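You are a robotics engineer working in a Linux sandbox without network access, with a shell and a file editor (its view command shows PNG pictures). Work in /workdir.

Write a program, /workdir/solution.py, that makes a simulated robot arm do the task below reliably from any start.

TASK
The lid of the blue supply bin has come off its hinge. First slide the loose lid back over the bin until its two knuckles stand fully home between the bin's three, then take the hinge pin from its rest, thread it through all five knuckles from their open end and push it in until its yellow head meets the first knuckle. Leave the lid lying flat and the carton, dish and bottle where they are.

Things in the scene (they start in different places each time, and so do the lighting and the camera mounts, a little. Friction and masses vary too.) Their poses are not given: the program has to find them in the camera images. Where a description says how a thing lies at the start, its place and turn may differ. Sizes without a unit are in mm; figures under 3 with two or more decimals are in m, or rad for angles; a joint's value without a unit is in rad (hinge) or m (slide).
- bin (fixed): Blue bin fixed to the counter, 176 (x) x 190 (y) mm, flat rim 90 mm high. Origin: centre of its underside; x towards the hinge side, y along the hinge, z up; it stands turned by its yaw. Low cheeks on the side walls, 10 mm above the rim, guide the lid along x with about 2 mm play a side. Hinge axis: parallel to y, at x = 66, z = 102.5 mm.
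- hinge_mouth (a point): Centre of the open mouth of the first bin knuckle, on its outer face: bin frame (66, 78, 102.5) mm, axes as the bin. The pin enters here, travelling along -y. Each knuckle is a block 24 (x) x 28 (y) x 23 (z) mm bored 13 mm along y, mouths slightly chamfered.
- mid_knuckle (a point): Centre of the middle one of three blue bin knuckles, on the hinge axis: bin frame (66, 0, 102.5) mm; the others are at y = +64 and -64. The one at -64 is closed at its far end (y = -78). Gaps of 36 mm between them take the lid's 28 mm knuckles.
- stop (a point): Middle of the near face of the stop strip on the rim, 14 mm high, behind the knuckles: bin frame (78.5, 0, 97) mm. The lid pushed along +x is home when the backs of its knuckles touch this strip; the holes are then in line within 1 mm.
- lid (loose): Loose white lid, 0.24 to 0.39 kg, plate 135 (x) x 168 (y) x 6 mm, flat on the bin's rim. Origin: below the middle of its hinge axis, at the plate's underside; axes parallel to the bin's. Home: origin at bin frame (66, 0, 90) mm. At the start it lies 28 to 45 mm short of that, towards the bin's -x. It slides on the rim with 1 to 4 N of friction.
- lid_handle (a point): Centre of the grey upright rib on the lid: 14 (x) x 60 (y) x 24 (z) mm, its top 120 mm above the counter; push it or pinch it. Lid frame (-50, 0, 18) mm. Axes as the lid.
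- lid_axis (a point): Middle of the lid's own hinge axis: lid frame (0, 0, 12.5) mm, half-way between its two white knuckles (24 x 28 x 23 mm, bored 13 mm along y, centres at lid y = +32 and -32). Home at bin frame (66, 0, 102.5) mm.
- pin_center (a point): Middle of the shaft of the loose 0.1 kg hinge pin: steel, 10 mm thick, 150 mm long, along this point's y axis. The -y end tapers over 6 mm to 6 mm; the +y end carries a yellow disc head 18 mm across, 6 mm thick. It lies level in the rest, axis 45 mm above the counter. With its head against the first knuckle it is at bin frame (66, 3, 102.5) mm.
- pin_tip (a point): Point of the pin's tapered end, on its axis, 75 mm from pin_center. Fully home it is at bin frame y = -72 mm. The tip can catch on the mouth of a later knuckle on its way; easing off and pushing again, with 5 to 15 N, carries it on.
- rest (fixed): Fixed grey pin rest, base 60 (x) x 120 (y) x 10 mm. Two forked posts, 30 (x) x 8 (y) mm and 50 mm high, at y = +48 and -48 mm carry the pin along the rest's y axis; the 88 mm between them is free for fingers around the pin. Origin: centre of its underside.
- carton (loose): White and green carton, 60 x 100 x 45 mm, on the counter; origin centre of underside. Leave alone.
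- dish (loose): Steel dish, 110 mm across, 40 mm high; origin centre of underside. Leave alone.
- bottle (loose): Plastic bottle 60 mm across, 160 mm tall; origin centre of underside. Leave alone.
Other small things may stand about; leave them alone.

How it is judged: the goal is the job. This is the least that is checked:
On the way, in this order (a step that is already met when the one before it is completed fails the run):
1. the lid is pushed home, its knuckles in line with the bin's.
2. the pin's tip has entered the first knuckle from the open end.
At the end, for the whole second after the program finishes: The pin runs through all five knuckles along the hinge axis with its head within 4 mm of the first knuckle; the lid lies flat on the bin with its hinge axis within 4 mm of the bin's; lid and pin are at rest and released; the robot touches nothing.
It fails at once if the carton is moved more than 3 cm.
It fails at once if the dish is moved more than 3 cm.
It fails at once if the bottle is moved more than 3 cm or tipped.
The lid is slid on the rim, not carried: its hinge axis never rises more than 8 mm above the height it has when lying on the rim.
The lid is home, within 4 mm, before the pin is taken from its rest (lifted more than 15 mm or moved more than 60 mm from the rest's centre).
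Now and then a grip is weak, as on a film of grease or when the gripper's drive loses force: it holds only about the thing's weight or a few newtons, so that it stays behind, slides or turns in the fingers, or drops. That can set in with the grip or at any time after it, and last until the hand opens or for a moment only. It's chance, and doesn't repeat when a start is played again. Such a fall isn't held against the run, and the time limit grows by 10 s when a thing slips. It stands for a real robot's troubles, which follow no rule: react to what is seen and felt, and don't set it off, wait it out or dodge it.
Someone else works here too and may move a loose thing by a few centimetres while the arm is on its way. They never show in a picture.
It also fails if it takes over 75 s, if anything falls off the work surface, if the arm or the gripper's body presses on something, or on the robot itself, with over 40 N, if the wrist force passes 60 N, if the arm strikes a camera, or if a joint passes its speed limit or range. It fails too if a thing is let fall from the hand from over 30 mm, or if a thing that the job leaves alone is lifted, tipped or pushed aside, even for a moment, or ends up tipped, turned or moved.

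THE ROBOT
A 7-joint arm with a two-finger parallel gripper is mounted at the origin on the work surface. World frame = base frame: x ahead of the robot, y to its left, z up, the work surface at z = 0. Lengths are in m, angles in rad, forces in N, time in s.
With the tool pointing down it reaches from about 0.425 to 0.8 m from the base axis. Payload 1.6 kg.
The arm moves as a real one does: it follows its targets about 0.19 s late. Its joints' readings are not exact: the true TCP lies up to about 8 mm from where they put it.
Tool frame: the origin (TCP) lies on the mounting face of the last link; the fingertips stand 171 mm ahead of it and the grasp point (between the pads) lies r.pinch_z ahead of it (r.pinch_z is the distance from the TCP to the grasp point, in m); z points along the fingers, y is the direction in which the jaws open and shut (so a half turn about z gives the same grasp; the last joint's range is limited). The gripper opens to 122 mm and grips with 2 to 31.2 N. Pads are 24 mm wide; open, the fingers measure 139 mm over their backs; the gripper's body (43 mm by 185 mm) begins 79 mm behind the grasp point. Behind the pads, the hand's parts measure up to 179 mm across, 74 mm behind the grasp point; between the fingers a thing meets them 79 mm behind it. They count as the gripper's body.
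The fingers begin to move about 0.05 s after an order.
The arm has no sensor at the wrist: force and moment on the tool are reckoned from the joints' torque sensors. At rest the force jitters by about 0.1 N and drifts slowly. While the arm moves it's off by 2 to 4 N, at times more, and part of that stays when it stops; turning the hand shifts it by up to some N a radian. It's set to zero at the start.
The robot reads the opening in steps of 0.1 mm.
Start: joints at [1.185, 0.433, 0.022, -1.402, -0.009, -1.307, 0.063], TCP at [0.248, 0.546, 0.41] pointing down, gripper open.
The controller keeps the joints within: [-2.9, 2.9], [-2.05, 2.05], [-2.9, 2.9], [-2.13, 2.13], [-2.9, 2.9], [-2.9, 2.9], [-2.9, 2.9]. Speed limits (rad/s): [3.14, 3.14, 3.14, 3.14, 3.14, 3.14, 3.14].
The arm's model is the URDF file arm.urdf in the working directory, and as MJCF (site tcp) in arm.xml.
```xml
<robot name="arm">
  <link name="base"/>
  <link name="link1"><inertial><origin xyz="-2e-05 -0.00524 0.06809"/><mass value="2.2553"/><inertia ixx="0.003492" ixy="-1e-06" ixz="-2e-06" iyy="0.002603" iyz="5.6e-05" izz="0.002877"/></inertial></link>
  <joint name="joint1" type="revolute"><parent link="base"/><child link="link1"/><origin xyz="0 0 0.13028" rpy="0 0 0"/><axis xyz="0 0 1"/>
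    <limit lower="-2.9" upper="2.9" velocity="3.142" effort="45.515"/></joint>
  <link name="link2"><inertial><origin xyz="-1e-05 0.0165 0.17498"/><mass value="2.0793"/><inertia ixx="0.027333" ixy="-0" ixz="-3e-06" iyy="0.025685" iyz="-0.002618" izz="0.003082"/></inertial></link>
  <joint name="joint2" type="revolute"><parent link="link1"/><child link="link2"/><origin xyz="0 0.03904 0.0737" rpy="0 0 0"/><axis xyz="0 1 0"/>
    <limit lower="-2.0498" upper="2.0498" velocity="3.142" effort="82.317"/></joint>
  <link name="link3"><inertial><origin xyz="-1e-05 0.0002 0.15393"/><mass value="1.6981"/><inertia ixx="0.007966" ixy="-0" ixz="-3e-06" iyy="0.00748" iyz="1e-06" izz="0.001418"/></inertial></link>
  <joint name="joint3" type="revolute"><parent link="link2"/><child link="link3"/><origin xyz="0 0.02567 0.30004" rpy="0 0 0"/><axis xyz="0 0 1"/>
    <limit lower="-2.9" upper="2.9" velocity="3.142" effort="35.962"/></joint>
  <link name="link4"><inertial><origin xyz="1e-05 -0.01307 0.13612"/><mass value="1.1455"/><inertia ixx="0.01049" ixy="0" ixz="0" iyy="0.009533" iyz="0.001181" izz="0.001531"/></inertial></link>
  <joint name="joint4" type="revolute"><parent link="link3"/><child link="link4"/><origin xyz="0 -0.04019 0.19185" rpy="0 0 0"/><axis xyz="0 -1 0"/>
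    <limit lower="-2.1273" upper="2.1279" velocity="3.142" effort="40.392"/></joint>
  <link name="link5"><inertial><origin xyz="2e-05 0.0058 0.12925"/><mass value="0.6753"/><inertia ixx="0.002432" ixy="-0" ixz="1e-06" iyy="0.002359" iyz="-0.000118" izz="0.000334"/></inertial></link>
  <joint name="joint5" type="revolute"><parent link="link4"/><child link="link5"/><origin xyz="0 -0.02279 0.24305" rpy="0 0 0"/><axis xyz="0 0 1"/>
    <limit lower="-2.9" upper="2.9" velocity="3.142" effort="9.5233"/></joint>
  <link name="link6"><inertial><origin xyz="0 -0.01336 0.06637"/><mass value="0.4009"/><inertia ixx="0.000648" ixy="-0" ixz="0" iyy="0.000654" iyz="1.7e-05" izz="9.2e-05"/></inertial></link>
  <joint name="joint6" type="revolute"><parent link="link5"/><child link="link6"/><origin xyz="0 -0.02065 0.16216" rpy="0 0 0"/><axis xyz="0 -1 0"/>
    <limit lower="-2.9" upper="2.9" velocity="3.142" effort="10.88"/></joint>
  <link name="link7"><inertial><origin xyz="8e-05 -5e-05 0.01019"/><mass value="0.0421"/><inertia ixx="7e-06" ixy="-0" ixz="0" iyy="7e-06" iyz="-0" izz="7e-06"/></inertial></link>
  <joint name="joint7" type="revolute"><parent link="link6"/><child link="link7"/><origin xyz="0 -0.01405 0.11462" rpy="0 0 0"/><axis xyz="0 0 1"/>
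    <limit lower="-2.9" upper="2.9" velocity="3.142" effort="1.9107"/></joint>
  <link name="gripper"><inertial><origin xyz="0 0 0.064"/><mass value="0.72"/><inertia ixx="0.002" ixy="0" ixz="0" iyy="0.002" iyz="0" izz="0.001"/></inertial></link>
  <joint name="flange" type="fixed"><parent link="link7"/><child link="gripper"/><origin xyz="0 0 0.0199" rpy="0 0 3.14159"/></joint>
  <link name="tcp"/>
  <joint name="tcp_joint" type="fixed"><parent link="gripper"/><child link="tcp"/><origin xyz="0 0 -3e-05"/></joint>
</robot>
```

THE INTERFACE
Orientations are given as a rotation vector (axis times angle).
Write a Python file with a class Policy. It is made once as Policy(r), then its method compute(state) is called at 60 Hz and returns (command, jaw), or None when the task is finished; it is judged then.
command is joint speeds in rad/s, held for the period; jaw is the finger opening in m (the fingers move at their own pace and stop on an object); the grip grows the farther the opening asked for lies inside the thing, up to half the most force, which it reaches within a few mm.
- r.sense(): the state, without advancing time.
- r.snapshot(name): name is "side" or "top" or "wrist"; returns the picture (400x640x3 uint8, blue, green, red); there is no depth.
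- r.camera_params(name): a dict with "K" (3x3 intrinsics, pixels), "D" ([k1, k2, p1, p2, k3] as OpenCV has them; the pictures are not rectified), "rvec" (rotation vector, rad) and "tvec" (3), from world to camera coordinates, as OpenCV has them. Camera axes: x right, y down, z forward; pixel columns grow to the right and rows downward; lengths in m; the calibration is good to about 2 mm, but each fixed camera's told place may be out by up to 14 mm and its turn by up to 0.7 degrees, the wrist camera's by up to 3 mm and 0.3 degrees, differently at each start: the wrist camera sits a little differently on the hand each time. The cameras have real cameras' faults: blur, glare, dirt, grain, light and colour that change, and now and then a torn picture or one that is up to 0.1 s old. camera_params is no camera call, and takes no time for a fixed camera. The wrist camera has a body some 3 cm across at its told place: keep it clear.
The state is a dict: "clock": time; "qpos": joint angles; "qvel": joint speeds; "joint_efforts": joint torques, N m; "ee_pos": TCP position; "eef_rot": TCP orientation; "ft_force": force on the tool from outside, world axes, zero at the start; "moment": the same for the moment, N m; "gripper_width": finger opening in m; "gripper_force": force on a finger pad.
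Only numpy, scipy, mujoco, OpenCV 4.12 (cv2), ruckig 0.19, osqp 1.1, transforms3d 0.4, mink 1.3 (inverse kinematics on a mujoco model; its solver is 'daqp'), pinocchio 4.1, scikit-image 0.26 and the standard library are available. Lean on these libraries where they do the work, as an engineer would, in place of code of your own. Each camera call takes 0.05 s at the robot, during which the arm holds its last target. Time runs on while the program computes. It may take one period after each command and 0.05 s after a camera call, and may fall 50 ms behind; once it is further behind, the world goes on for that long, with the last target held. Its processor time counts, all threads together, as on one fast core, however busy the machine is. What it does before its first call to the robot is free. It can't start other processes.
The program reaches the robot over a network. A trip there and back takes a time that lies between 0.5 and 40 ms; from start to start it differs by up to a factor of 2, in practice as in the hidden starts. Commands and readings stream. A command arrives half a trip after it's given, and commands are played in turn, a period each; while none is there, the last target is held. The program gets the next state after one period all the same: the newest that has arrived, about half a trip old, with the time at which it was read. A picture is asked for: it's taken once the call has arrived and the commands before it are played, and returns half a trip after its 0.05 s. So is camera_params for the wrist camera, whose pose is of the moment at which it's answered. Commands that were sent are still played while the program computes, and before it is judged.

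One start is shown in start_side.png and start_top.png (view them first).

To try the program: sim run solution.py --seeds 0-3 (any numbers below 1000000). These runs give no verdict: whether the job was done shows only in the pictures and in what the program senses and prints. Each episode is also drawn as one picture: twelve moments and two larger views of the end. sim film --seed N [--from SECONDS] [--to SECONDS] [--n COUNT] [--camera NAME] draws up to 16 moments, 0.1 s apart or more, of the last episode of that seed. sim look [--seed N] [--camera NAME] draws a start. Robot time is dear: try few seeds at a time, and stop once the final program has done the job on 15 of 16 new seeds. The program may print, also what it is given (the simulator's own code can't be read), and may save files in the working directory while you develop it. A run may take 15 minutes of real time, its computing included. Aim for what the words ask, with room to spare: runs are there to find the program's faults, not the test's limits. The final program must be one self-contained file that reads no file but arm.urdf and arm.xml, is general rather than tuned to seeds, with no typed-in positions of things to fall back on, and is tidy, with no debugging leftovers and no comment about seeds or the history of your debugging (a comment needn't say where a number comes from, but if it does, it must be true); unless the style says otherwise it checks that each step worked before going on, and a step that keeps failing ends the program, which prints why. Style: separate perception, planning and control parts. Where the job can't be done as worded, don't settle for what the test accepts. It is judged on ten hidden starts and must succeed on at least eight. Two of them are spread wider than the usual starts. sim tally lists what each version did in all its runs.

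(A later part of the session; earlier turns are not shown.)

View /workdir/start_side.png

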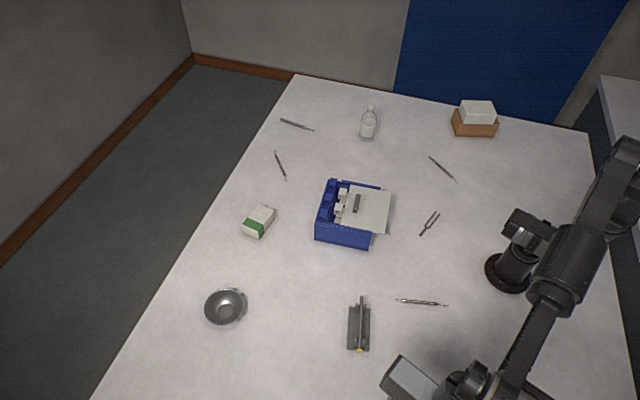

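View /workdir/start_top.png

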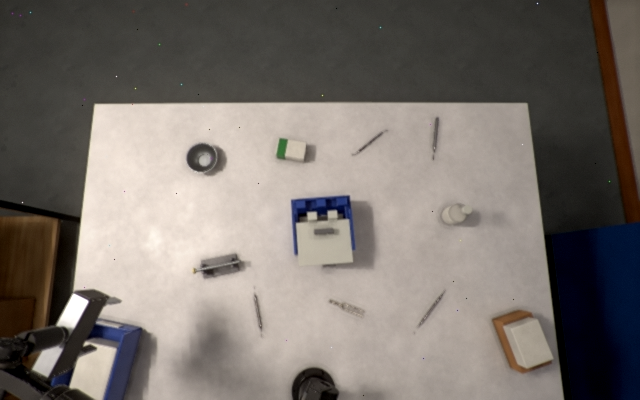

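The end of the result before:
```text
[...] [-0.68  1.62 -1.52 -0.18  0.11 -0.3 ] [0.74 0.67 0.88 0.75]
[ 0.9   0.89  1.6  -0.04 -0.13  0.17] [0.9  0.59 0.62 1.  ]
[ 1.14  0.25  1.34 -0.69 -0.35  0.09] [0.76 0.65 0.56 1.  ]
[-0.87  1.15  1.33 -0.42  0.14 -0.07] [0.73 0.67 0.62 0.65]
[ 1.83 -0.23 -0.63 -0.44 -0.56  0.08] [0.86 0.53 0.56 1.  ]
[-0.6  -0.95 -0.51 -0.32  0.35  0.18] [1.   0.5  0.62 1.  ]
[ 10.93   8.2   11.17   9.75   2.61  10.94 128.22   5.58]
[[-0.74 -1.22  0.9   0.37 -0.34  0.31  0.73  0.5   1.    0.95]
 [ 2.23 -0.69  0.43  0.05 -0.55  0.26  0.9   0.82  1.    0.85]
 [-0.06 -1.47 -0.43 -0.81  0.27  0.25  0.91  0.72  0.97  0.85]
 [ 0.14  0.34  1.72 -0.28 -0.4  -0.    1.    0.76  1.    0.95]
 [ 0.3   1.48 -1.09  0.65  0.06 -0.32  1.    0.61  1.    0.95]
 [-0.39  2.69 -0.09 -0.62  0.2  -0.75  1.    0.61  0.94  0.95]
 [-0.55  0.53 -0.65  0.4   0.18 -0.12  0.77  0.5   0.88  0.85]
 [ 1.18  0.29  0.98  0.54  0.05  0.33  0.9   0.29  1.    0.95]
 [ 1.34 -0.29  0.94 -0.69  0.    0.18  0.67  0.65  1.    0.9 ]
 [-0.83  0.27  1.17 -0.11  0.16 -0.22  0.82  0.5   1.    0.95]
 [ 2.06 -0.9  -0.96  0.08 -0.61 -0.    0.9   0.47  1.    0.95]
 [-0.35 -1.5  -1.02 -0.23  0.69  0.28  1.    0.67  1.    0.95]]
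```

```bash
cd /workdir; sed -i 's/pad=\[(P(px,sy,.128),P(px,sy,.166),8)\]/pad=[(P(px,sy,.128),P(px,sy,.166),8)] if side>0 and h<.04 else []/; s/10.5,7.7,10.5,9.5,2.6,10.5,120,2.6/10.9,8.2,11.2,9.7,2.6,10.5,120,2.6/; s/sg=\[.0015\]\*3+\[.002\]\*3/sg=[.003]*3+[.006]*3/; s/refine(g,x,sg,\[3,2\]/refine(g,x,sg,[4,3,2]/; s/G,x,\[.02\]\*8+sg\*12,\[4,3,2,2\]/G,x,[.02]*8+sg*12,[6,4,3,2,2]/' dev/cal.py; python3 dev/cal.py
```

View /workdir/dev/v.png

```text
[-0.95 -1.1   0.67  1.68 -2.61  1.06] [0.86 0.25 1.   1.  ]
[ 2.13 -0.53  0.25  0.4  -1.68  1.16] [0.9 0.  1.  1. ]
[-0.11 -1.48 -0.64 -3.25  0.43  0.14] [0.95 0.   0.97 0.92]
[-0.06  0.49  1.38 -0.46 -2.14  0.72] [1. 0. 1. 1.]
[ 0.25  1.65 -1.57  1.54 -0.9  -0.1 ] [1. 0. 1. 1.]
[-0.47  2.68 -0.31 -2.44 -0.16 -1.4 ] [1.   0.   0.94 1.  ]
[-0.71  0.02  2.25  0.52 -1.1   0.93] [0.86 0.   1.   1.  ]
[ 1.21  0.56  0.75  1.38 -0.16  1.92] [0.9 0.  1.  1. ]
[ 1.34 -0.28  0.85 -2.53  0.36  0.35] [0.81 0.   1.   1.  ]
[-0.87  0.23  0.89 -0.66 -0.27 -0.88] [0.82 0.25 1.   1.  ]
[ 1.9  -0.75 -1.68  0.37 -2.3  -0.17] [0.95 0.   1.   1.  ]
[-0.2  -1.34 -1.49 -1.46  2.01  0.88] [1.   0.25 1.   1.  ]
[ 10.86   8.3   10.99   9.88   2.67   9.92 125.12   4.4 ]
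[[-0.8  -1.21  0.81  2.83 -2.22  0.66  0.82  0.5   1.    1.  ]
 [ 2.32 -0.63  0.47  2.06 -1.32  0.84  1.    1.    1.    1.  ]
 [ 0.07 -1.54 -0.63 -2.17  0.95 -0.24  0.95  0.5   0.97  0.92]
 [ 0.12  0.4   1.64  1.02 -1.63  0.46  1.    1.    1.    1.  ]
 [ 0.42  1.64 -1.59  2.9  -0.56 -0.1   1.    0.75  1.    1.  ]
 [-0.4   2.66 -0.25 -1.48 -0.29 -1.41  1.    1.    0.94  1.  ]
 [-0.56 -0.06  2.43  1.85 -0.8   0.76  0.91  1.    1.    1.  ]
 [ 1.43  0.5   0.95  3.16  0.37  1.86  1.    1.    1.    1.  ]
 [ 1.53 -0.39  0.94 -1.66  0.9  -0.24  0.76  0.25  1.    1.  ]
 [-0.69  0.06  1.15  0.38  0.4  -1.69  0.82  1.    1.    1.  ]
 [ 2.08 -0.79 -1.58  2.   -2.03 -0.2   0.95  1.    1.    1.  ]
 [-0.04 -1.43 -1.32 -0.32  2.46  0.54  1.    1.    1.    1.  ]]
```

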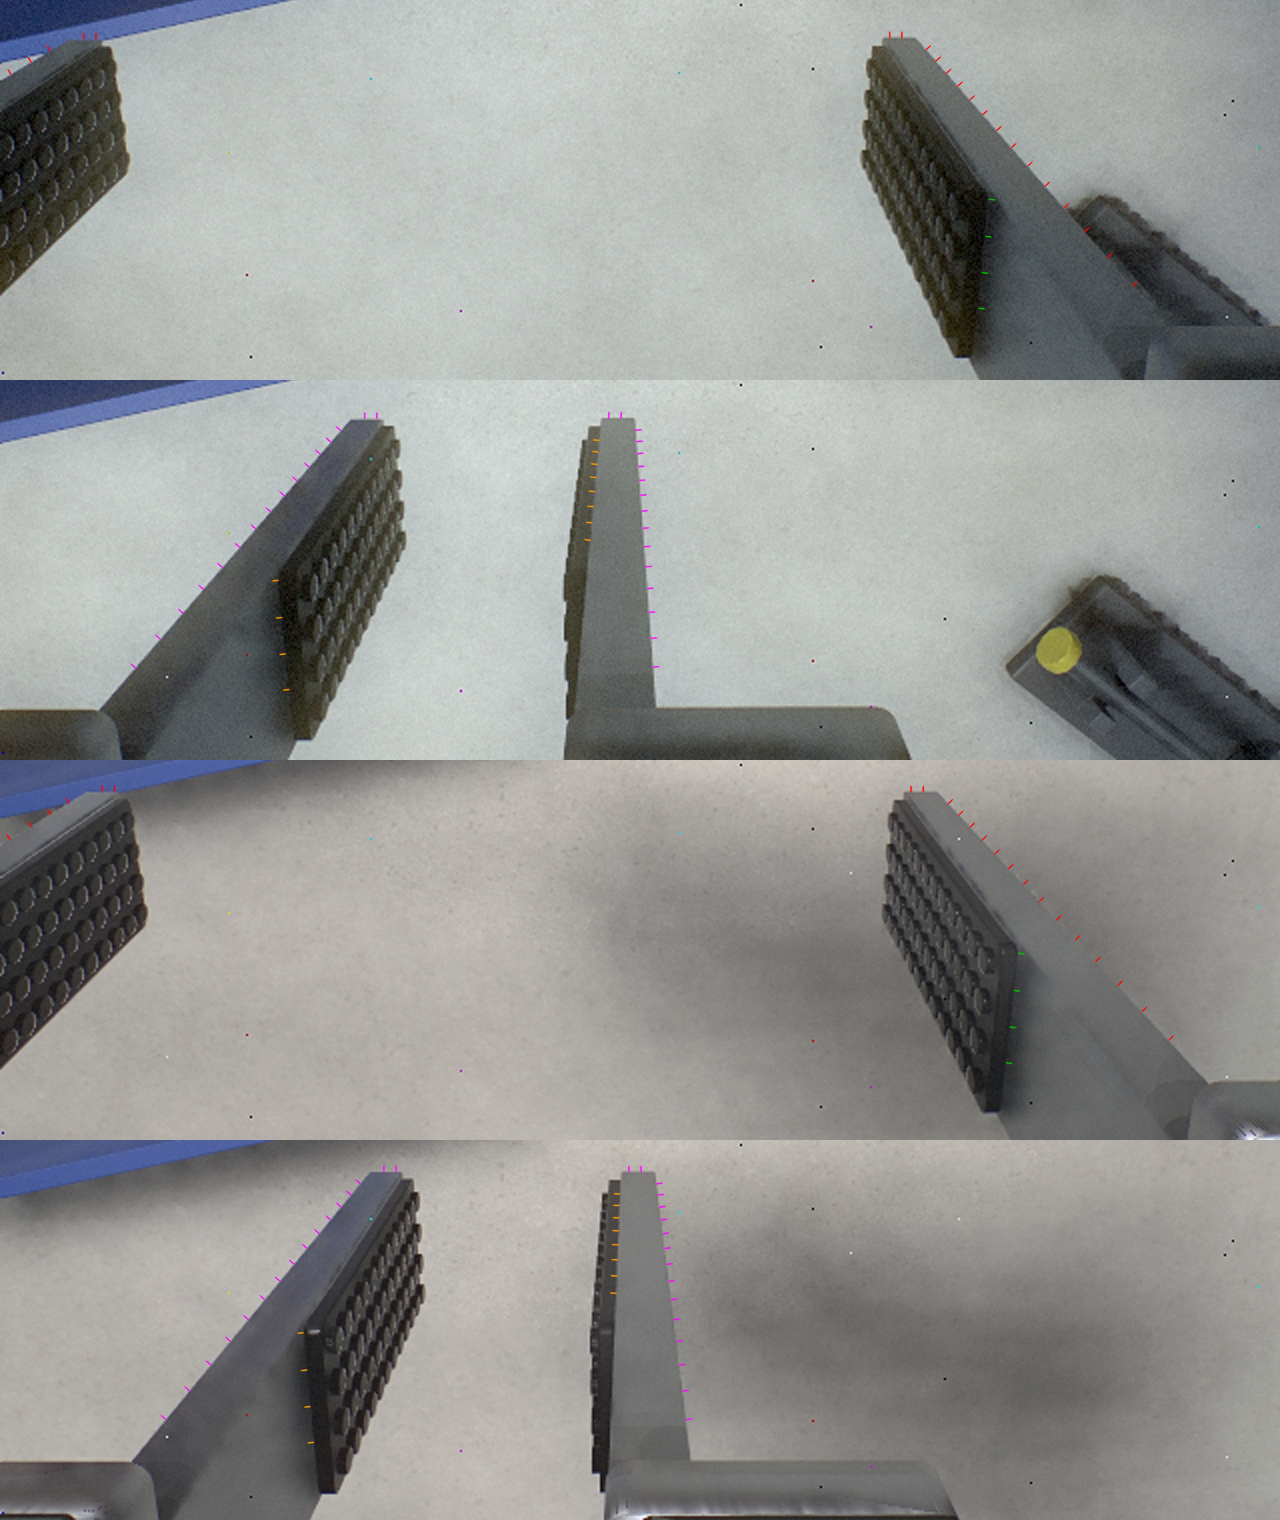

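```bash
cd /workdir; python3 - <<'E'
s=open('dev/a_head.py').read()
s=s.replace('''# Pin, measured from the face of the head that meets the knuckle.
PIN_LENGTH, PIN_RADIUS, PIN_TAPER = 150 * MM, 5 * MM, 6 * MM
''','''# Pin frame: x towards the tip, origin where the pin is gripped, near its centre of mass.
TIP_X, HEAD_X = 82 * MM, -68 * MM
PIN_RADIUS, PIN_TAPER, TIP_RADIUS = 5 * MM, 6 * MM, 3 * MM
''').replace("BORE_PLAY =","HEAD_CENTRE = np.array([HEAD_X - HEAD_THICKNESS / 2, 0, 0])\nBORE_PLAY =")
s=s.replace('''# Tool frame. The fingers' shape was measured in wrist pictures.
FINGERTIP_Z, PAD_HALF_WIDTH = 171 * MM, 12 * MM
''','''# Hand.
FINGERTIP_Z, PAD_HALF_WIDTH, FINGER_THICKNESS = 171 * MM, 12 * MM, 8.7 * MM
''')
open('dev/a_head.py','w').write(s)
E
cat > dev/c_per.py <<'E'
def finger_edges(view):
    """Edges of the fingers, as measured in wrist pictures; the parameters correct the camera's mount."""
    half = view.jaw / 2 / MM
    lines = []
    for side in (-1, 1):
        shape = [((10.9, 8.3, 168), (11.0, 9.9, 100)), ((10.9, 3, 171), (10.9, 5, 171)),
                 ((10.9, 5, 171), (10.9, 7, 171))]
        if side < 0 or half > 40:
            shape.append(((9.9, 4.4, 125.1), (-9.9, 4.4, 125.1)))
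        else:
            shape.append(((9.9, 2.7, 128), (9.9, 2.7, 166)))
        lines += [(np.array(line) + [0, half, 0]) * [1, side, 1] * MM for line in shape]
    points, tangents = sample_lines(lines, 5 * MM)
    mount = view.tool.inverse() @ view.camera

    def place(x):
        hand = view.camera @ (mount @ frame(*x)).inverse()
        return hand(points), tangents @ hand.rot.T
    return Edges(view, view.grey, 0, place, view.silhouette([]))


def calibrate_mount(views):
    """Correction to the wrist camera's mount, from pictures of the fingers, and the share of edges matched."""
    groups = [finger_edges(view) for view in views]
    fine, coarse = np.arange(-4, 4.1, 1 / 3) * MM, np.arange(-3, 3.1) * MM
    x = scan(groups, np.zeros(6), fine, fine, coarse, [0], [0], [0])
    x, support = refine(groups, x, [3 * MM] * 3 + [0.006] * 3, [4, 3, 2], prior=np.zeros(6))
    return frame(*x), np.mean(support)


def spot_bin(view):
    """Rough pose of the bin: the blue shape of its size that is most like a U around the lid."""
    ratio = cv2.GaussianBlur(view.blue, (0, 0), 0.8) / (cv2.GaussianBlur(view.grey, (0, 0), 0.8) + 15)
    mask = (ratio > 0.25).astype(np.uint8)
    count, labels, stats, _ = cv2.connectedComponentsWithStats(cv2.dilate(mask, np.ones((3, 3))))
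    gx, gy = (g.ravel() for g in np.meshgrid(np.linspace(-84, 84, 22), np.linspace(-91, 91, 24)))
    blue, white = (gx > 56) | (np.abs(gy) > 88), (gx < -5) & (np.abs(gy) < 76)
    probes = np.c_[gx * MM, gy * MM, np.full(len(gx), RIM_Z)]
    best, best_score = None, 0.3
    for label in range(1, count):
        if stats[label, cv2.CC_STAT_AREA] < 150:
            continue
        pixels = np.argwhere((labels == label) & (mask > 0))[:, ::-1]
        centre, size, angle = cv2.minAreaRect(view.at_height(pixels, RIM_Z)[:, :2].astype(np.float32))
        if not (0.12 < min(size) and max(size) < 0.26 and 0.3 < np.hypot(*centre) < 0.9):
            continue
        for yaw in np.radians(angle) + np.arange(4) * np.pi / 2:
            pose = frame(*centre, 0, yaw)
            seen = view.lookup(mask, view.project(pose(probes)))
            score = seen[blue].mean() - seen[white].mean() - 3 * np.abs(np.sort(size) - [0.176, 0.19]).sum()
            if score > best_score:
                best, best_score = pose, score
    return best


def bin_edges(view, pose, x, covers):
    points, tangents = sample_lines(box_lines(BIN_BOXES), 6 * MM)
    clear_of_lid = (points[:, 0] > -86 * MM) | (np.abs(points[:, 1]) > 88 * MM)
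    place = outline(view, pose, x, BIN_BOXES, points[clear_of_lid], tangents[clear_of_lid])
    return Edges(view, view.blue, 1, place, view.hand_mask | view.silhouette(covers))


def fit_bin(view, guess, rough, covers=()):
    """Pose of the bin from its blue outline, and the share of that outline matched."""
    def pose(x):
        return guess @ frame(*x)
    sigma = [0.03, 0.03, 0.01, 0.1, 0.005, 0.005] if rough else [0.004, 0.004, 0.002, 0.01, 0.002, 0.002]
    x = np.zeros(6)
    for reaches in ([60, 30], [12, 6], [4, 3]) if rough else ([10, 6], [4, 3]):
        x, (support,) = refine([bin_edges(view, pose, x, covers)], x, sigma, reaches, prior=np.zeros(6))
    return pose(x), support


def fit_lid(view, bin_pose, covers=()):
    """The lid's (x, y, yaw) from its home on the bin, and the share of its outline matched."""
    def pose(x):
        return bin_pose @ frame(*(LID_HOME + [x[0], x[1], 0]), x[2])
    points, tangents = sample_lines(box_lines(LID_BOXES), 4 * MM)
    on_top = (points[:, 2] > 23.9 * MM) | ((points[:, 2] > 5.9 * MM) & (points[:, 0] < -14.9 * MM))
    keep = on_top & (points[:, 0] > -80 * MM)
    hidden = view.hand_mask | view.silhouette(covers)

    def edges(x):
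        return [Edges(view, view.red, 1, outline(view, pose, x, LID_BOXES, points[keep], tangents[keep]), hidden, 3)]
    fits = []
    for start in (-4 * MM, -24 * MM, -44 * MM, -64 * MM):
        x = np.array([start, 0, 0])
        x = scan(edges(x), x, np.arange(-10, 10.1, 0.5) * MM, np.arange(-3, 3.1, 0.5) * MM, np.arange(-3, 4) * 0.01)
        x, (support,) = refine(edges(x), x, [0.01, 0.004, 0.03], [3, 2])
        fits.append((x, support))
    return max(fits, key=lambda fit: fit[1])


def yellow_spots(view, heights):
    """(score, pixel) of the yellow blobs that could be the pin's head between two heights, best first."""
    b, g, r = cv2.split(cv2.GaussianBlur(view.balanced, (0, 0), 0.8 if view.tool is None else 1.5))
    ratio = (np.minimum(g, r) - b - np.abs(g - r) / 2) / (np.minimum(g, r) + 30) * (1 - view.hand_mask)
    count, labels, stats, _ = cv2.connectedComponentsWithStats((ratio > 0.07).astype(np.uint8))
    spots = []
    for label in 1 + np.flatnonzero(stats[1:, cv2.CC_STAT_AREA] >= 4):
        u, v, w, h = stats[label, :4]
        patch = ratio[v:v + h, u:u + w] * (labels[v:v + h, u:u + w] == label)
        core = np.argwhere(patch > patch.max() / 2)[:, ::-1] + [u, v]
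        pixel = core.mean(axis=0)
        low, high = (view.at_height(pixel, z)[0] for z in heights)
        small, large = ((2 * HEAD_RADIUS * view.pixels_per_metre(p)) ** 2 for p in (low, high))
        if 0.12 * small < len(core) < 1.5 * large and np.ptp(core, axis=0).max() ** 2 < 2.5 * large:
            spots.append((patch.max(), pixel))
    return sorted(spots, key=lambda spot: -spot[0])[:8]


def spot_heads(views):
    """Likely places of the pin's head from the fixed cameras, best first; seen by both counts most."""
    spots = [yellow_spots(view, (0, 0.12)) for view in views]
    found = [(score, view.at_height(pixel, REST_Z)[0]) for view, some in zip(views, spots) for score, pixel in some]
    for (score_a, pixel_a), (score_b, pixel_b) in itertools.product(*spots):
        rays = np.r_[views[0].rays(pixel_a), -views[1].rays(pixel_b)].T
        ranges = np.linalg.lstsq(rays, views[1].camera.pos - views[0].camera.pos, rcond=None)[0]
        a, b = views[0].camera.pos + rays[:, 0] * ranges[0], views[1].camera.pos - rays[:, 1] * ranges[1]
        if np.linalg.norm(a - b) < 0.04 and -0.05 < a[2] < 0.16:
            found.append((score_a + score_b, (a + b) / 2))
    places = []
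    for _, place in sorted(found, key=lambda item: -item[0]):
        if 0.25 < np.hypot(*place[:2]) < 0.9 and all(np.linalg.norm(place - p) > 0.08 for p in places):
            places.append(place)
    return places


def ring(x, radius, count):
    """Points and tangents of a circle around the pin's axis."""
    angles = np.linspace(0, 2 * np.pi, count, endpoint=False)
    c, s = np.cos(angles), np.sin(angles)
    return np.c_[np.full(count, x), radius * c, radius * s], np.c_[0 * c, -s, c]


def pin_solids(margin=0.0):
    """Head, shaft and taper."""
    sections = [((HEAD_X - HEAD_THICKNESS, HEAD_RADIUS), (HEAD_X, HEAD_RADIUS)),
                ((HEAD_X, PIN_RADIUS), (TIP_X - PIN_TAPER, PIN_RADIUS)),
                ((TIP_X - PIN_TAPER, PIN_RADIUS), (TIP_X, TIP_RADIUS))]
    return [np.concatenate([ring(x, radius + margin, 24)[0] for x, radius in ends]) for ends in sections]


def shaft_edges(view, pose, start):
    """The two sides of the shaft from start to the taper."""
    stations = np.outer(np.arange(start, TIP_X - PIN_TAPER - 2 * MM, 4 * MM), [1, 0, 0])

    def side(sign):
        def place(x):
            pin = pose(x)
            centres, axis = pin(stations), pin.rot[:, 0]
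            across = unit(np.cross(axis, centres - view.camera.pos))
            return centres + sign * PIN_RADIUS * across, np.tile(sign * axis, (len(centres), 1))
        return Edges(view, view.grey, 0, place, view.hand_mask, 5)
    return [side(-1), side(1)]


def head_edges(view, pose, x):
    rims = [ring(at, HEAD_RADIUS - 0.2 * MM, 36) for at in (HEAD_X - HEAD_THICKNESS, HEAD_X)]
    place = outline(view, pose, x, pin_solids(), *(np.concatenate(part) for part in zip(*rims)))
    return Edges(view, view.yellow, 1, place, view.hand_mask, 2)


def tip_edges(view, pose):
    """The end of the taper, as the side of its flat that stands out farthest in the picture."""
    def place(x):
        pin = pose(x)
        axis, end = pin.rot[:, 0], pin([TIP_X, 0, 0])
        sight = unit(end - view.camera.pos)
        across = unit(np.cross(axis, sight))
        rim = end + TIP_RADIUS * abs(axis @ sight) * np.cross(sight, across)
        return rim + np.outer([-MM, 0, MM], across), np.tile(across, (3, 1))
    return Edges(view, view.grey, 0, place, view.hand_mask, 2, 3.0)


def shaft_direction(view, head):
    """Yaw of the level line from the head along which both sides of a shaft show best."""
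    smooth = cv2.GaussianBlur(view.grey, (0, 0), 1.2)
    slopes = cv2.merge([cv2.Sobel(smooth, cv2.CV_32F, *order, scale=1 / 8) for order in ((1, 0), (0, 1))])
    yaws = np.radians(np.arange(0, 360, 0.4))
    stations = np.arange(12, 145, 4) * MM
    axes = np.repeat(np.c_[np.cos(yaws), np.sin(yaws), 0 * yaws], len(stations), axis=0)
    centres = head + axes * np.tile(stations, len(yaws))[:, None]
    across = unit(np.cross(axes, centres - view.camera.pos))
    score = 1.0
    for sign in (-1, 1):
        uv, normal = left_normals(view, centres + sign * PIN_RADIUS * across, axes)
        slope = cv2.remap(slopes, uv.reshape(len(yaws), -1, 2).astype(np.float32), None, cv2.INTER_LINEAR)
        slope = slope.reshape(-1, 2) / view.noise
        excess = np.abs(np.sum(slope * normal, 1)) - 2 * np.abs(np.sum(slope * normal[:, ::-1] * [1, -1], 1))
        trust = np.maximum(excess, 0) / (np.abs(excess) + 2) * ~view.lookup(view.hand_mask, uv)
        score = score * trust.reshape(len(yaws), -1).mean(axis=1)
    return yaws[np.argmax(score)]


def fit_pin(view, pixel, height, height_sigma, pitch=0.0):
    """Pose of a pin that lies about level with its head at a pixel, and the share of its edges matched."""
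    head = view.at_height(pixel, height)[0]
    start = np.array([0, 0, 0, shaft_direction(view, head), pitch])
    sight = (head - view.camera.pos) / (head - view.camera.pos)[2]

    def pose(x):
        return frame(*(head + [x[0], x[1], 0] + x[2] * sight), x[3], x[4]) @ frame(*-HEAD_CENTRE)

    def edges(x):
        return [*shaft_edges(view, pose, HEAD_X + 8 * MM), head_edges(view, pose, x), tip_edges(view, pose)]
    sigma = [0.005, 0.005, height_sigma, 0.05, 0.006]
    x, _ = refine(edges(start)[2:3], start, [0.005, 0.005, MM, 0.01, 0.001], [5, 3])
    x = scan(edges(x), x, [0], [0], np.linspace(-2, 2, 41) * height_sigma, np.linspace(-0.03, 0.03, 25), [0])
    x, support = refine(edges(x), x, sigma, [3, 2, 2], prior=start)
    return pose(x), min(np.mean(support[:2]), support[2])


def fit_held_pin(view, hand, expected):
    """Pose, in the hand's frame, of the pin between the pads, and the share of its edges matched.

    The pads leave it free only to slide and to turn in their own plane.
    """
    def pose(x):
        return hand @ frame(x[0], x[3], x[1], x[4], x[2])
    groups = shaft_edges(view, pose, PAD_HALF_WIDTH + 4 * MM)
    prior = np.array([expected.pos[0], expected.pos[2], np.arcsin(expected.rot[2, 0]), 0, 0])
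    x = scan(groups, prior, [0], np.arange(-10, 10.1) * MM, np.arange(-0.15, 0.151, 0.015), [0], [0])
    x, support = refine(groups, x, [MM, 0.02, 0.2, 0.3 * MM, 0.003], [3, 2, 2], prior=prior)
    return hand.inverse() @ pose(x), np.mean(support)


def fit_head_on_hinge(view, bin_pose):
    """The pin's pose in the bin's frame when it sticks in the hinge, or None if its head isn't seen there."""
    def pose(x):
        return bin_pose @ frame(*(MOUTH + x[:3]), -np.pi / 2, x[3]) @ frame(-HEAD_X, 0, 0)
    for _, pixel in yellow_spots(view, (0.07, 0.125)):
        offset = bin_pose.inverse()(view.at_height(pixel, bin_pose(MOUTH)[2] - BORE_PLAY)[0]) - MOUTH
        if abs(offset[0]) > 15 * MM or not -5 * MM < offset[1] < 0.16:
            continue
        x = np.array([offset[0], offset[1] - HEAD_THICKNESS / 2, -BORE_PLAY, 0])
        for reaches in ([6, 4], [3, 2]):
            x, (support,) = refine([head_edges(view, pose, x)], x, [0.005, 0.005, 0.002, 0.005], reaches)
        if support > 0.4:
            return bin_pose.inverse() @ pose(x)
    return None


E
cat dev/a_head.py dev/b_view.py dev/c_per.py > dev/S0.py; cat > dev/t1.py <<'E'
import sys,time; sys.path.insert(0,'dev')
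import S0 as S; from S0 import *; from util import *
Ds=[pickle.load(open(f'data/start_s{i}.pkl','rb')) for i in range(12)]
for d in Ds:
    t=time.process_time(); m,q=calibrate_mount([mk(S,d[k]) for k in('wrist','w30')]); t1=time.process_time()
    top,side=mk(S,d['top'],0),mk(S,d['side'],0); b=spot_bin(top); t2=time.process_time(); h=spot_heads([top,side]); t3=time.process_time()
    print(m.pos*1e3,round(q,2),b.pos,round(b.yaw,2),np.array(h).tolist() and np.round(h,3).tolist(),[[round(float(s),2) for s,_ in yellow_spots(v,(0,.12))] for v in(top,side)],np.diff([t,t1,t2,t3]))
D=pickle.load(open('data/p1.pkl','rb')); mnt,_=calibrate_mount([mk(S,Ds[1][k]) for k in('wrist','w30')]); b0=spot_bin(mk(S,Ds[1]['top'],0))
last=[]; R=S.refine
def spy(g,*a,**k):
    o=R(g,*a,**k); last.append((g,o[0],o[1])); return o
S.refine=spy; ims=[]
for n in ['bin_a','bin_b','bin_c','bin_e']:
    v=mk(S,D[n]); v.camera=v.camera@mnt; t=time.process_time(); b,q=fit_bin(v,b0,n in('bin_a','bin_e')); im=draw(S,v,*last[-1][:2]); t1=time.process_time(); l,ql=fit_lid(v,b)
    g=max(last[-4:],key=lambda l:l[2]); ims.append(draw(S,v,*g[:2],im=im)); b0=b
    print(n,b(MOUTH)*1e3,b.yaw,b.rot[2]*1e3,q,l*1e3,ql,[l[2] for l in last[-4:]],t1-t,time.process_time()-t1)
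for n in ['pin_a','pin_b','pin_c']:
    v=mk(S,D[n]); v.camera=v.camera@mnt; t=time.process_time(); sp=yellow_spots(v,(0,.12)); p,q=fit_pin(v,sp[0][1],.045,.015); print(n,sp,p.pos*1e3,p.yaw,p.rot[2,0],last[-1][2],time.process_time()-t); ims.append(draw(S,v,*last[-1][:2]))
mont(ims,2)
E
python3 dev/t1.py
```

View /workdir/dev/v.png

```text
[-0.77 -1.24  0.77] 0.88 [ 0.55 -0.17  0.  ] -0.22 [[0.524, 0.325, 0.045], [0.062, 0.865, 0.045], [-0.162, -0.204, 0.045], [0.094, 0.337, 0.045], [-0.291, 0.11, 0.045], [-0.291, 0.199, 0.045]] [[0.12, 0.12, 0.09, 0.09], [0.32, 0.1, 0.09, 0.09, 0.08, 0.08, 0.08, 0.07]] [0.06 0.06 0.09]
[ 2.35 -0.66  0.45] 1.0 [ 0.58 -0.01  0.  ] 0.19 [[0.346, 0.339, 0.075], [-0.153, -0.217, 0.045], [0.14, 0.351, 0.045]] [[0.19, 0.14, 0.13, 0.12, 0.08, 0.07, 0.07], [0.33, 0.1, 0.09, 0.08]] [0.08 0.06 0.07]
[ 0.1  -1.58 -0.66] 0.94 [ 0.61 -0.09  0.  ] -0.2 [[0.482, 0.387, 0.045]] [[0.21, 0.2, 0.18, 0.16, 0.15, 0.13, 0.12, 0.11], [0.29]] [0.11 0.07 0.08]
[0.14 0.36 1.61] 1.0 [ 0.56 -0.08  0.  ] 0.04 [[0.578, 0.34, 0.039], [0.785, 0.076, 0.045], [-0.294, -0.195, 0.045], [0.027, 0.261, 0.045], [0.153, 0.343, 0.045], [0.338, 0.802, 0.045]] [[0.21, 0.13, 0.12, 0.09, 0.09, 0.09, 0.08, 0.08], [0.28, 0.13, 0.12, 0.11, 0.11, 0.1, 0.09, 0.09]] [0.08 0.06 0.1 ]
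[ 0.45  1.61 -1.62] 0.98 [ 0.54 -0.16  0.  ] -0.17 [[0.594, 0.27, 0.042], [0.109, 0.41, 0.045], [-0.292, 0.371, 0.045], [-0.287, -0.092, 0.045], [0.056, 0.829, 0.045]] [[0.17, 0.11, 0.1, 0.1, 0.09, 0.08, 0.08, 0.08], [0.27, 0.26, 0.25, 0.24, 0.24, 0.24, 0.23, 0.23]] [0.09 0.05 0.27]
[-0.39  2.62 -0.26] 0.97 [ 0.47 -0.11  0.  ] -0.11 [[0.455, 0.452, 0.045], [0.147, 0.362, 0.045], [0.029, 0.277, 0.045], [-0.283, 0.032, 0.045]] [[0.17, 0.13, 0.07, 0.07, 0.07], [0.27, 0.13, 0.1, 0.09, 0.08, 0.07, 0.07, 0.07]] [0.06 0.06 0.07]
[-0.53 -0.09  2.41] 0.96 [ 0.52 -0.11  0.  ] -0.05 [[0.426, 0.411, 0.045], [0.157, 0.877, 0.045], [0.009, 0.293, 0.045], [-0.284, 0.095, 0.045], [-0.284, -0.026, 0.045], [-0.283, 0.198, 0.045], [-0.281, 0.293, 0.045]] [[0.27, 0.24, 0.19, 0.14, 0.14, 0.14, 0.13, 0.13], [0.23, 0.09, 0.08, 0.08, 0.08, 0.08, 0.08, 0.08]] [0.09 0.06 0.19]
[1.46 0.47 0.91] 1.0 [ 0.58 -0.14  0.  ] -0.12 [[0.406, 0.413, 0.034], [0.052, 0.841, 0.045], [0.154, 0.375, 0.045], [0.442, -0.773, 0.045], [0.258, -0.773, 0.045], [-0.354, -0.427, 0.045]] [[0.14, 0.12, 0.09, 0.09, 0.09, 0.08, 0.08], [0.27, 0.11, 0.1, 0.09, 0.09, 0.09, 0.08, 0.08]] [0.07 0.08 0.11]
[ 1.56 -0.42  0.9 ] 0.86 [ 0.51 -0.    0.  ] 0.12 [[0.318, 0.427, 0.065], [-0.021, 0.881, 0.045], [-0.003, 0.274, 0.045], [-0.306, -0.504, 0.045], [-0.308, -0.733, 0.045], [0.221, -0.692, 0.045]] [[0.23, 0.23, 0.19, 0.18, 0.12, 0.09, 0.09, 0.09], [0.25, 0.09, 0.08, 0.08, 0.08, 0.08, 0.08, 0.08]] [0.11 0.09 0.11]
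[-0.66  0.03  1.12] 0.92 [ 0.48 -0.01  0.  ] 0.12 [[0.415, -0.783, 0.045], [0.553, 0.296, 0.045], [0.08, 0.853, 0.045], [0.167, -0.773, 0.045], [0.134, 0.367, 0.045]] [[0.26, 0.21, 0.2, 0.18, 0.15, 0.14, 0.14, 0.14], [0.19, 0.09, 0.08, 0.08]] [0.11 0.08 0.16]
[ 2.1  -0.82 -1.61] 0.98 [ 0.5  -0.21  0.  ] -0.15 [[0.415, 0.359, 0.026], [0.125, 0.373, 0.045], [-0.057, 0.616, 0.045]] [[0.14, 0.11, 0.1, 0.1, 0.1, 0.1, 0.1, 0.1], [0.31, 0.11, 0.09, 0.08, 0.08, 0.08, 0.08, 0.08]] [0.06 0.09 0.11]
[-0.02 -1.46 -1.35] 1.0 [ 0.47 -0.18  0.  ] -0.18 [[0.451, 0.439, 0.051], [-0.03, 0.881, 0.045], [0.413, -0.774, 0.045], [0.8, 0.079, 0.045]] [[0.19, 0.18, 0.12, 0.09, 0.09, 0.09, 0.08, 0.08], [0.31, 0.08, 0.08]] [0.11 0.06 0.1 ]
bin_a [643.2   58.33 100.82] 0.18779663234291405 [   0.09    0.02 1000.  ] 0.9661016949152542 [-41.29  -0.2    1.19] 0.7078651685393258 [[np.float64(0.29545454545454547)], [np.float64(0.34831460674157305)], [np.float64(0.7078651685393258)], [np.float64(0.38235294117647056)]] 0.2552902150000005 0.14623742900000014
bin_b [643.43  58.31 100.83] 0.18740331510872035 [   0.11    0.03 1000.  ] 1.0 [-41.49  -0.21   2.73] 0.6144578313253012 [[np.float64(0.3048780487804878)], [np.float64(0.2926829268292683)], [np.float64(0.6144578313253012)], [np.float64(0.5076923076923077)]] 0.12679076099999964 0.17371419100000018
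bin_c [643.46  57.29 100.49] 0.18956812174219323 [   0.15    0.06 1000.  ] 0.9545454545454546 [-74.    -0.19   1.32] 1.0 [[np.float64(0.3548387096774194)], [np.float64(0.5454545454545454)], [np.float64(0.8518518518518519)], [np.float64(1.0)]] 0.11095985399999986 0.0722149270000001
bin_e [642.36  55.54 104.11] 0.18857460937911225 [   0.62    0.15 1000.  ] 1.0 [-54.    -0.14   1.05] 0.9047619047619048 [[np.float64(0.43859649122807015)], [np.float64(0.5)], [np.float64(0.9047619047619048)], [np.float64(0.7560975609756098)]] 0.11070016099999958 0.12300052099999981
pin_a [(np.float32(0.31754482), array([276.86, 250.66]))] [385.91 264.45  46.55] -1.1076630243015295 -0.00012895576824255617 [np.float64(0.4117647058823529), np.float64(0.9117647058823529), np.float64(0.8333333333333334), np.float64(1.0)] 0.25526805099999983
pin_b [(np.float32(0.3612186), array([263.16, 312.09]))] [384.88 269.78  37.21] -1.1075354373291797 -3.877285540561558e-05 [np.float64(0.5882352941176471), np.float64(0.9411764705882353), np.float64(0.9722222222222222), np.float64(0.0)] 0.07059989499999997
Traceback (most recent call last):
  File "/workdir/dev/t1.py", line 18, in <module>
    v=mk(S,D[n]); v.camera=v.camera@mnt; t=time.process_time(); sp=yellow_spots(v,(0,.12)); p,q=fit_pin(v,sp[0][1],.045,.015); print(n,sp,p.pos*1e3,p.yaw,p.rot[2,0],last[-1][2],time.process_time()-t); ims.append(draw(S,v,*last[-1][:2]))
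                                                                                                          ~~^^^
IndexError: list index out of range
```

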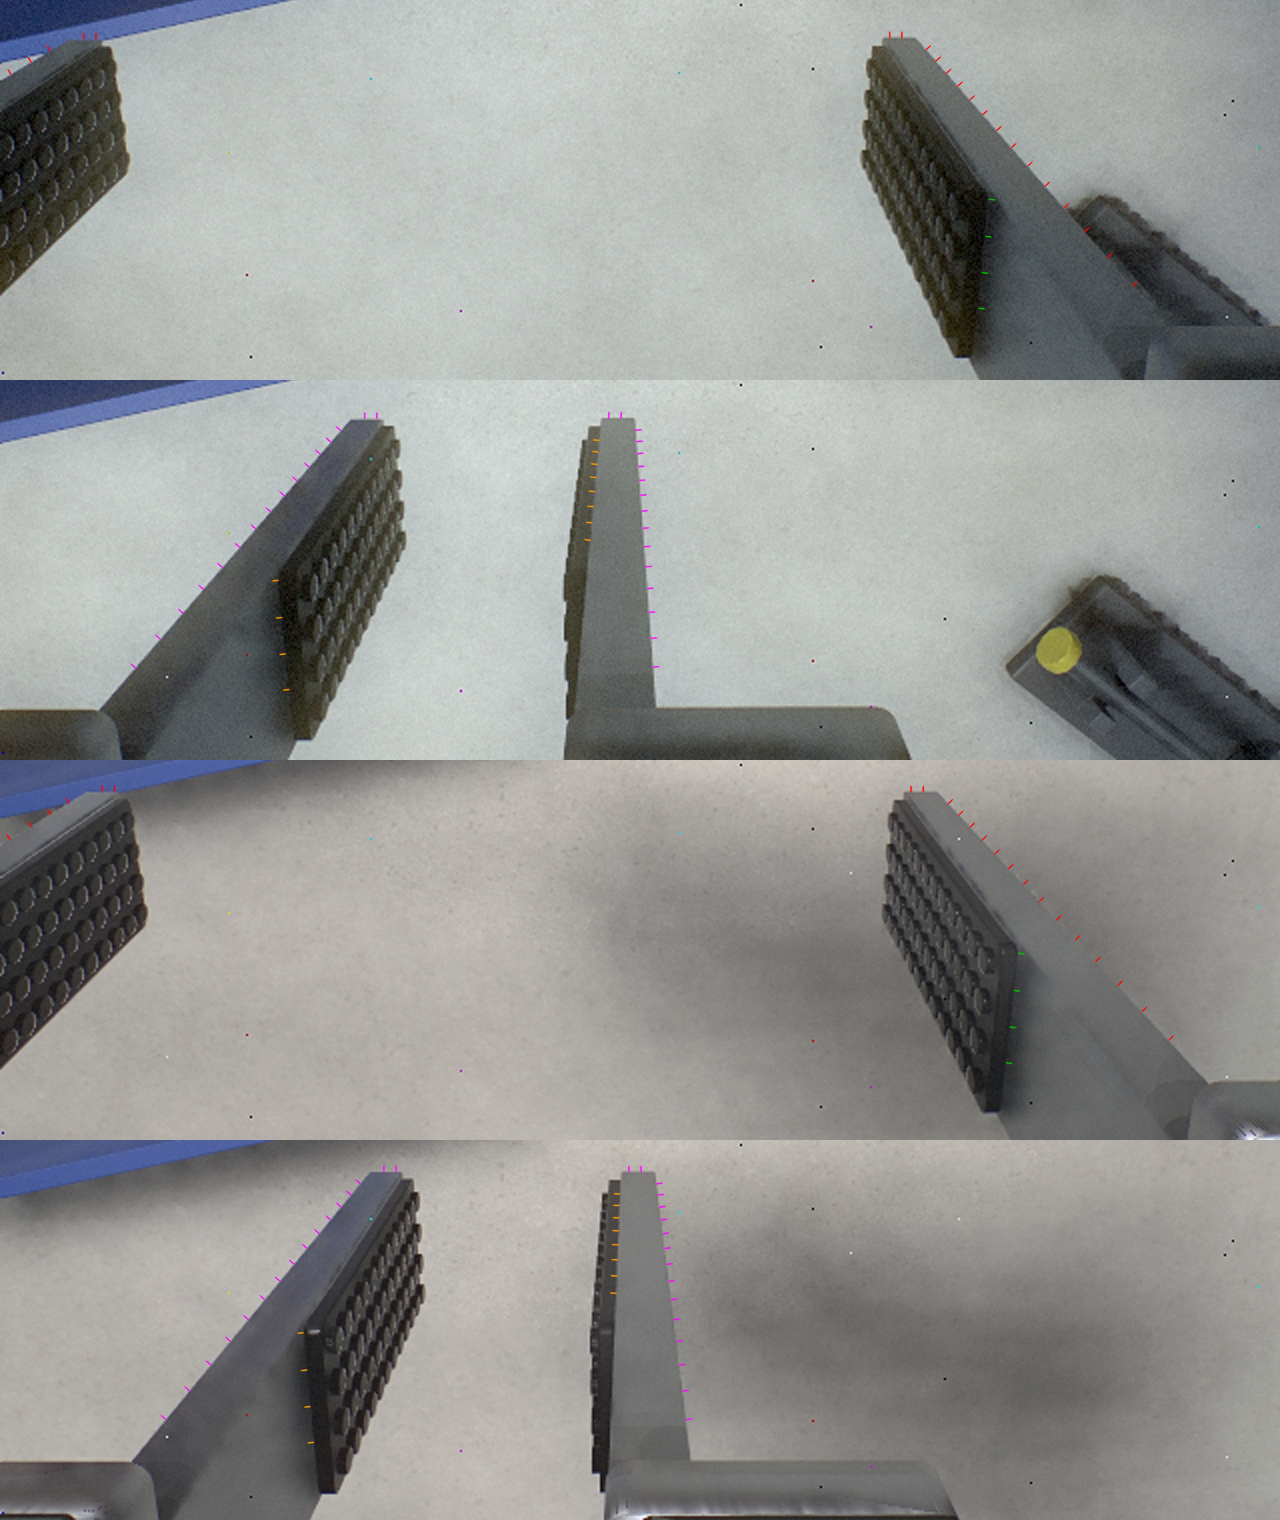

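```bash
cd /workdir; python3 - <<'E'
s=open('dev/b_view.py').read()
a=s.index("        solids = [box((-13, 13)"); b=s.index("    @cached_property\n    def balanced")
s=s[:a]+'''        finger, carriage = box((-13, 13), (half - 1.5, half + 11), (80, 173)), box((-20, 20), (half, 95), (60, 86))
        return self.silhouette([self.tool(s * [1, side, 1]) for s in (finger, carriage) for side in (-1, 1)])

'''+s[b:]
open('dev/b_view.py','w').write(s)
s=open('dev/c_per.py').read()
s=s.replace("cv2.GaussianBlur(view.balanced, (0, 0), 0.8 if view.tool is None else 1.5)","cv2.GaussianBlur(cv2.medianBlur(view.balanced, 3), (0, 0), 0.7 if view.tool is None else 1.5)")
s=s.replace("        if 0.12 * small <","        in_reach = 0.2 < np.hypot(*low[:2]) < 0.95 and low[0] > 0\n        if in_reach and 0.12 * small <")
s=s.replace("if 0.25 < np.hypot(*place[:2]) < 0.9 and all","if all")
open('dev/c_per.py','w').write(s)
E
cat dev/a_head.py dev/b_view.py dev/c_per.py > dev/S0.py; python3 dev/t1.py | cut -c1-220
```

View /workdir/dev/v.png

```text
[-0.77 -1.24  0.77] 0.88 [ 0.55 -0.17  0.  ] -0.22 [[0.525, 0.326, 0.045], [0.063, 0.865, 0.045], [0.129, 0.36, 0.045]] [[0.13, 0.09], [0.31, 0.1]] [0.1  0.08 0.08]
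[ 2.35 -0.66  0.45] 1.0 [ 0.58 -0.01  0.  ] 0.19 [[0.346, 0.339, 0.076], [0.139, 0.351, 0.045]] [[0.13], [0.33, 0.1]] [0.12 0.08 0.08]
[ 0.1  -1.58 -0.66] 0.94 [ 0.61 -0.09  0.  ] -0.2 [[0.48, 0.384, 0.036], [0.28, -0.771, 0.045], [0.479, -0.772, 0.045], [0.309, 0.794, 0.045], [0.389, 0.783, 0.045]] [[0.12, 0.11, 0.1, 0.1, 0.1, 0.1, 0.1, 0.09], [0.28]] 
[0.14 0.36 1.61] 1.0 [ 0.56 -0.08  0.  ] 0.04 [[0.578, 0.342, 0.045], [0.786, 0.076, 0.045], [0.158, 0.348, 0.045], [0.339, 0.802, 0.045], [0.029, 0.264, 0.045], [0.024, -0.162, 0.045], [0.305, -0.788, 0.045]] [[0.2, 0.1
[ 0.45  1.61 -1.62] 0.98 [ 0.54 -0.16  0.  ] -0.17 [[0.594, 0.269, 0.041], [0.087, 0.388, 0.045], [0.02, 0.436, 0.045], [0.275, 0.399, 0.045], [0.055, 0.827, 0.045], [0.246, -0.761, 0.045], [0.442, -0.762, 0.045], [0.024
[-0.39  2.62 -0.26] 0.97 [ 0.47 -0.11  0.  ] -0.11 [[0.456, 0.452, 0.045], [0.151, 0.36, 0.045], [0.028, 0.275, 0.045]] [[], [0.27, 0.13, 0.11]] [0.07 0.07 0.07]
[-0.53 -0.09  2.41] 0.96 [ 0.52 -0.11  0.  ] -0.05 [[0.42, 0.405, 0.029], [0.156, 0.877, 0.045], [0.232, -0.7, 0.045], [0.117, -0.785, 0.045], [0.238, 0.802, 0.045], [0.133, 0.676, 0.045]] [[0.2, 0.14, 0.11, 0.1, 0.09, 0
[1.46 0.47 0.91] 1.0 [ 0.58 -0.14  0.  ] -0.12 [[0.406, 0.413, 0.033], [0.052, 0.841, 0.045], [0.44, -0.773, 0.045], [0.155, 0.377, 0.045], [0.26, -0.773, 0.045], [0.15, -0.773, 0.045]] [[0.14, 0.12, 0.1, 0.1, 0.09, 0.09
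[ 1.56 -0.42  0.9 ] 0.86 [ 0.51 -0.    0.  ] 0.12 [[0.318, 0.426, 0.066], [0.221, -0.694, 0.045], [0.178, -0.616, 0.045]] [[0.18], [0.24, 0.09, 0.07]] [0.1  0.08 0.09]
[-0.66  0.03  1.12] 0.92 [ 0.48 -0.01  0.  ] 0.12 [[0.461, -0.77, 0.045], [0.553, 0.295, 0.045], [0.081, 0.854, 0.045], [0.386, 0.801, 0.045], [0.024, 0.693, 0.045], [0.167, -0.77, 0.045], [0.132, 0.365, 0.045]] [[0.21, 
[ 2.1  -0.82 -1.61] 0.98 [ 0.5  -0.21  0.  ] -0.15 [[0.416, 0.359, 0.027], [0.126, 0.374, 0.045], [0.224, -0.541, 0.045], [0.088, -0.609, 0.045]] [[0.14, 0.08, 0.07], [0.26, 0.12, 0.09, 0.09, 0.08]] [0.1  0.11 0.08]
[-0.02 -1.46 -1.35] 1.0 [ 0.47 -0.18  0.  ] -0.18 [[0.451, 0.439, 0.051], [0.026, 0.291, 0.045], [0.795, 0.062, 0.045], [0.458, -0.774, 0.045], [0.363, 0.767, 0.045]] [[0.18, 0.09, 0.09, 0.09, 0.07], [0.29, 0.1]] [0.08 0
bin_a [643.2   58.33 100.82] 0.18779663234291405 [   0.09    0.02 1000.  ] 0.9661016949152542 [-41.29  -0.2    1.19] 0.7078651685393258 [[np.float64(0.29545454545454547)], [np.float64(0.34831460674157305)], [np.float64(0
bin_b [643.43  58.31 100.83] 0.18740331510872035 [   0.11    0.03 1000.  ] 1.0 [-41.49  -0.21   2.73] 0.6144578313253012 [[np.float64(0.3048780487804878)], [np.float64(0.2926829268292683)], [np.float64(0.6144578313253012
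bin_c [643.46  57.29 100.49] 0.18956812174219323 [   0.15    0.06 1000.  ] 0.9545454545454546 [-74.    -0.19   1.32] 1.0 [[np.float64(0.3548387096774194)], [np.float64(0.5454545454545454)], [np.float64(0.8518518518518519
bin_e [642.36  55.54 104.11] 0.18857460937911225 [   0.62    0.15 1000.  ] 1.0 [-54.    -0.14   1.05] 0.9047619047619048 [[np.float64(0.43859649122807015)], [np.float64(0.5)], [np.float64(0.9047619047619048)], [np.float6
pin_a [(np.float32(0.31564516), array([276.93, 250.61]))] [385.91 264.45  46.53] -1.107638289077623 -0.00011725111152531892 [np.float64(0.4411764705882353), np.float64(0.9117647058823529), np.float64(0.8285714285714286),
pin_b [(np.float32(0.36022577), array([263.28, 312.18]))] [384.88 269.78  37.2 ] -1.1075340410471006 -3.918396573440635e-05 [np.float64(0.5882352941176471), np.float64(0.9411764705882353), np.float64(0.9722222222222222),
pin_c [(np.float32(0.39513117), array([250.98, 373.5 ]))] [385.04 269.71  39.16] -1.107403076588658 0.0002021835821308278 [np.float64(0.8235294117647058), np.float64(0.9411764705882353), np.float64(1.0), np.float64(0.0)]
```

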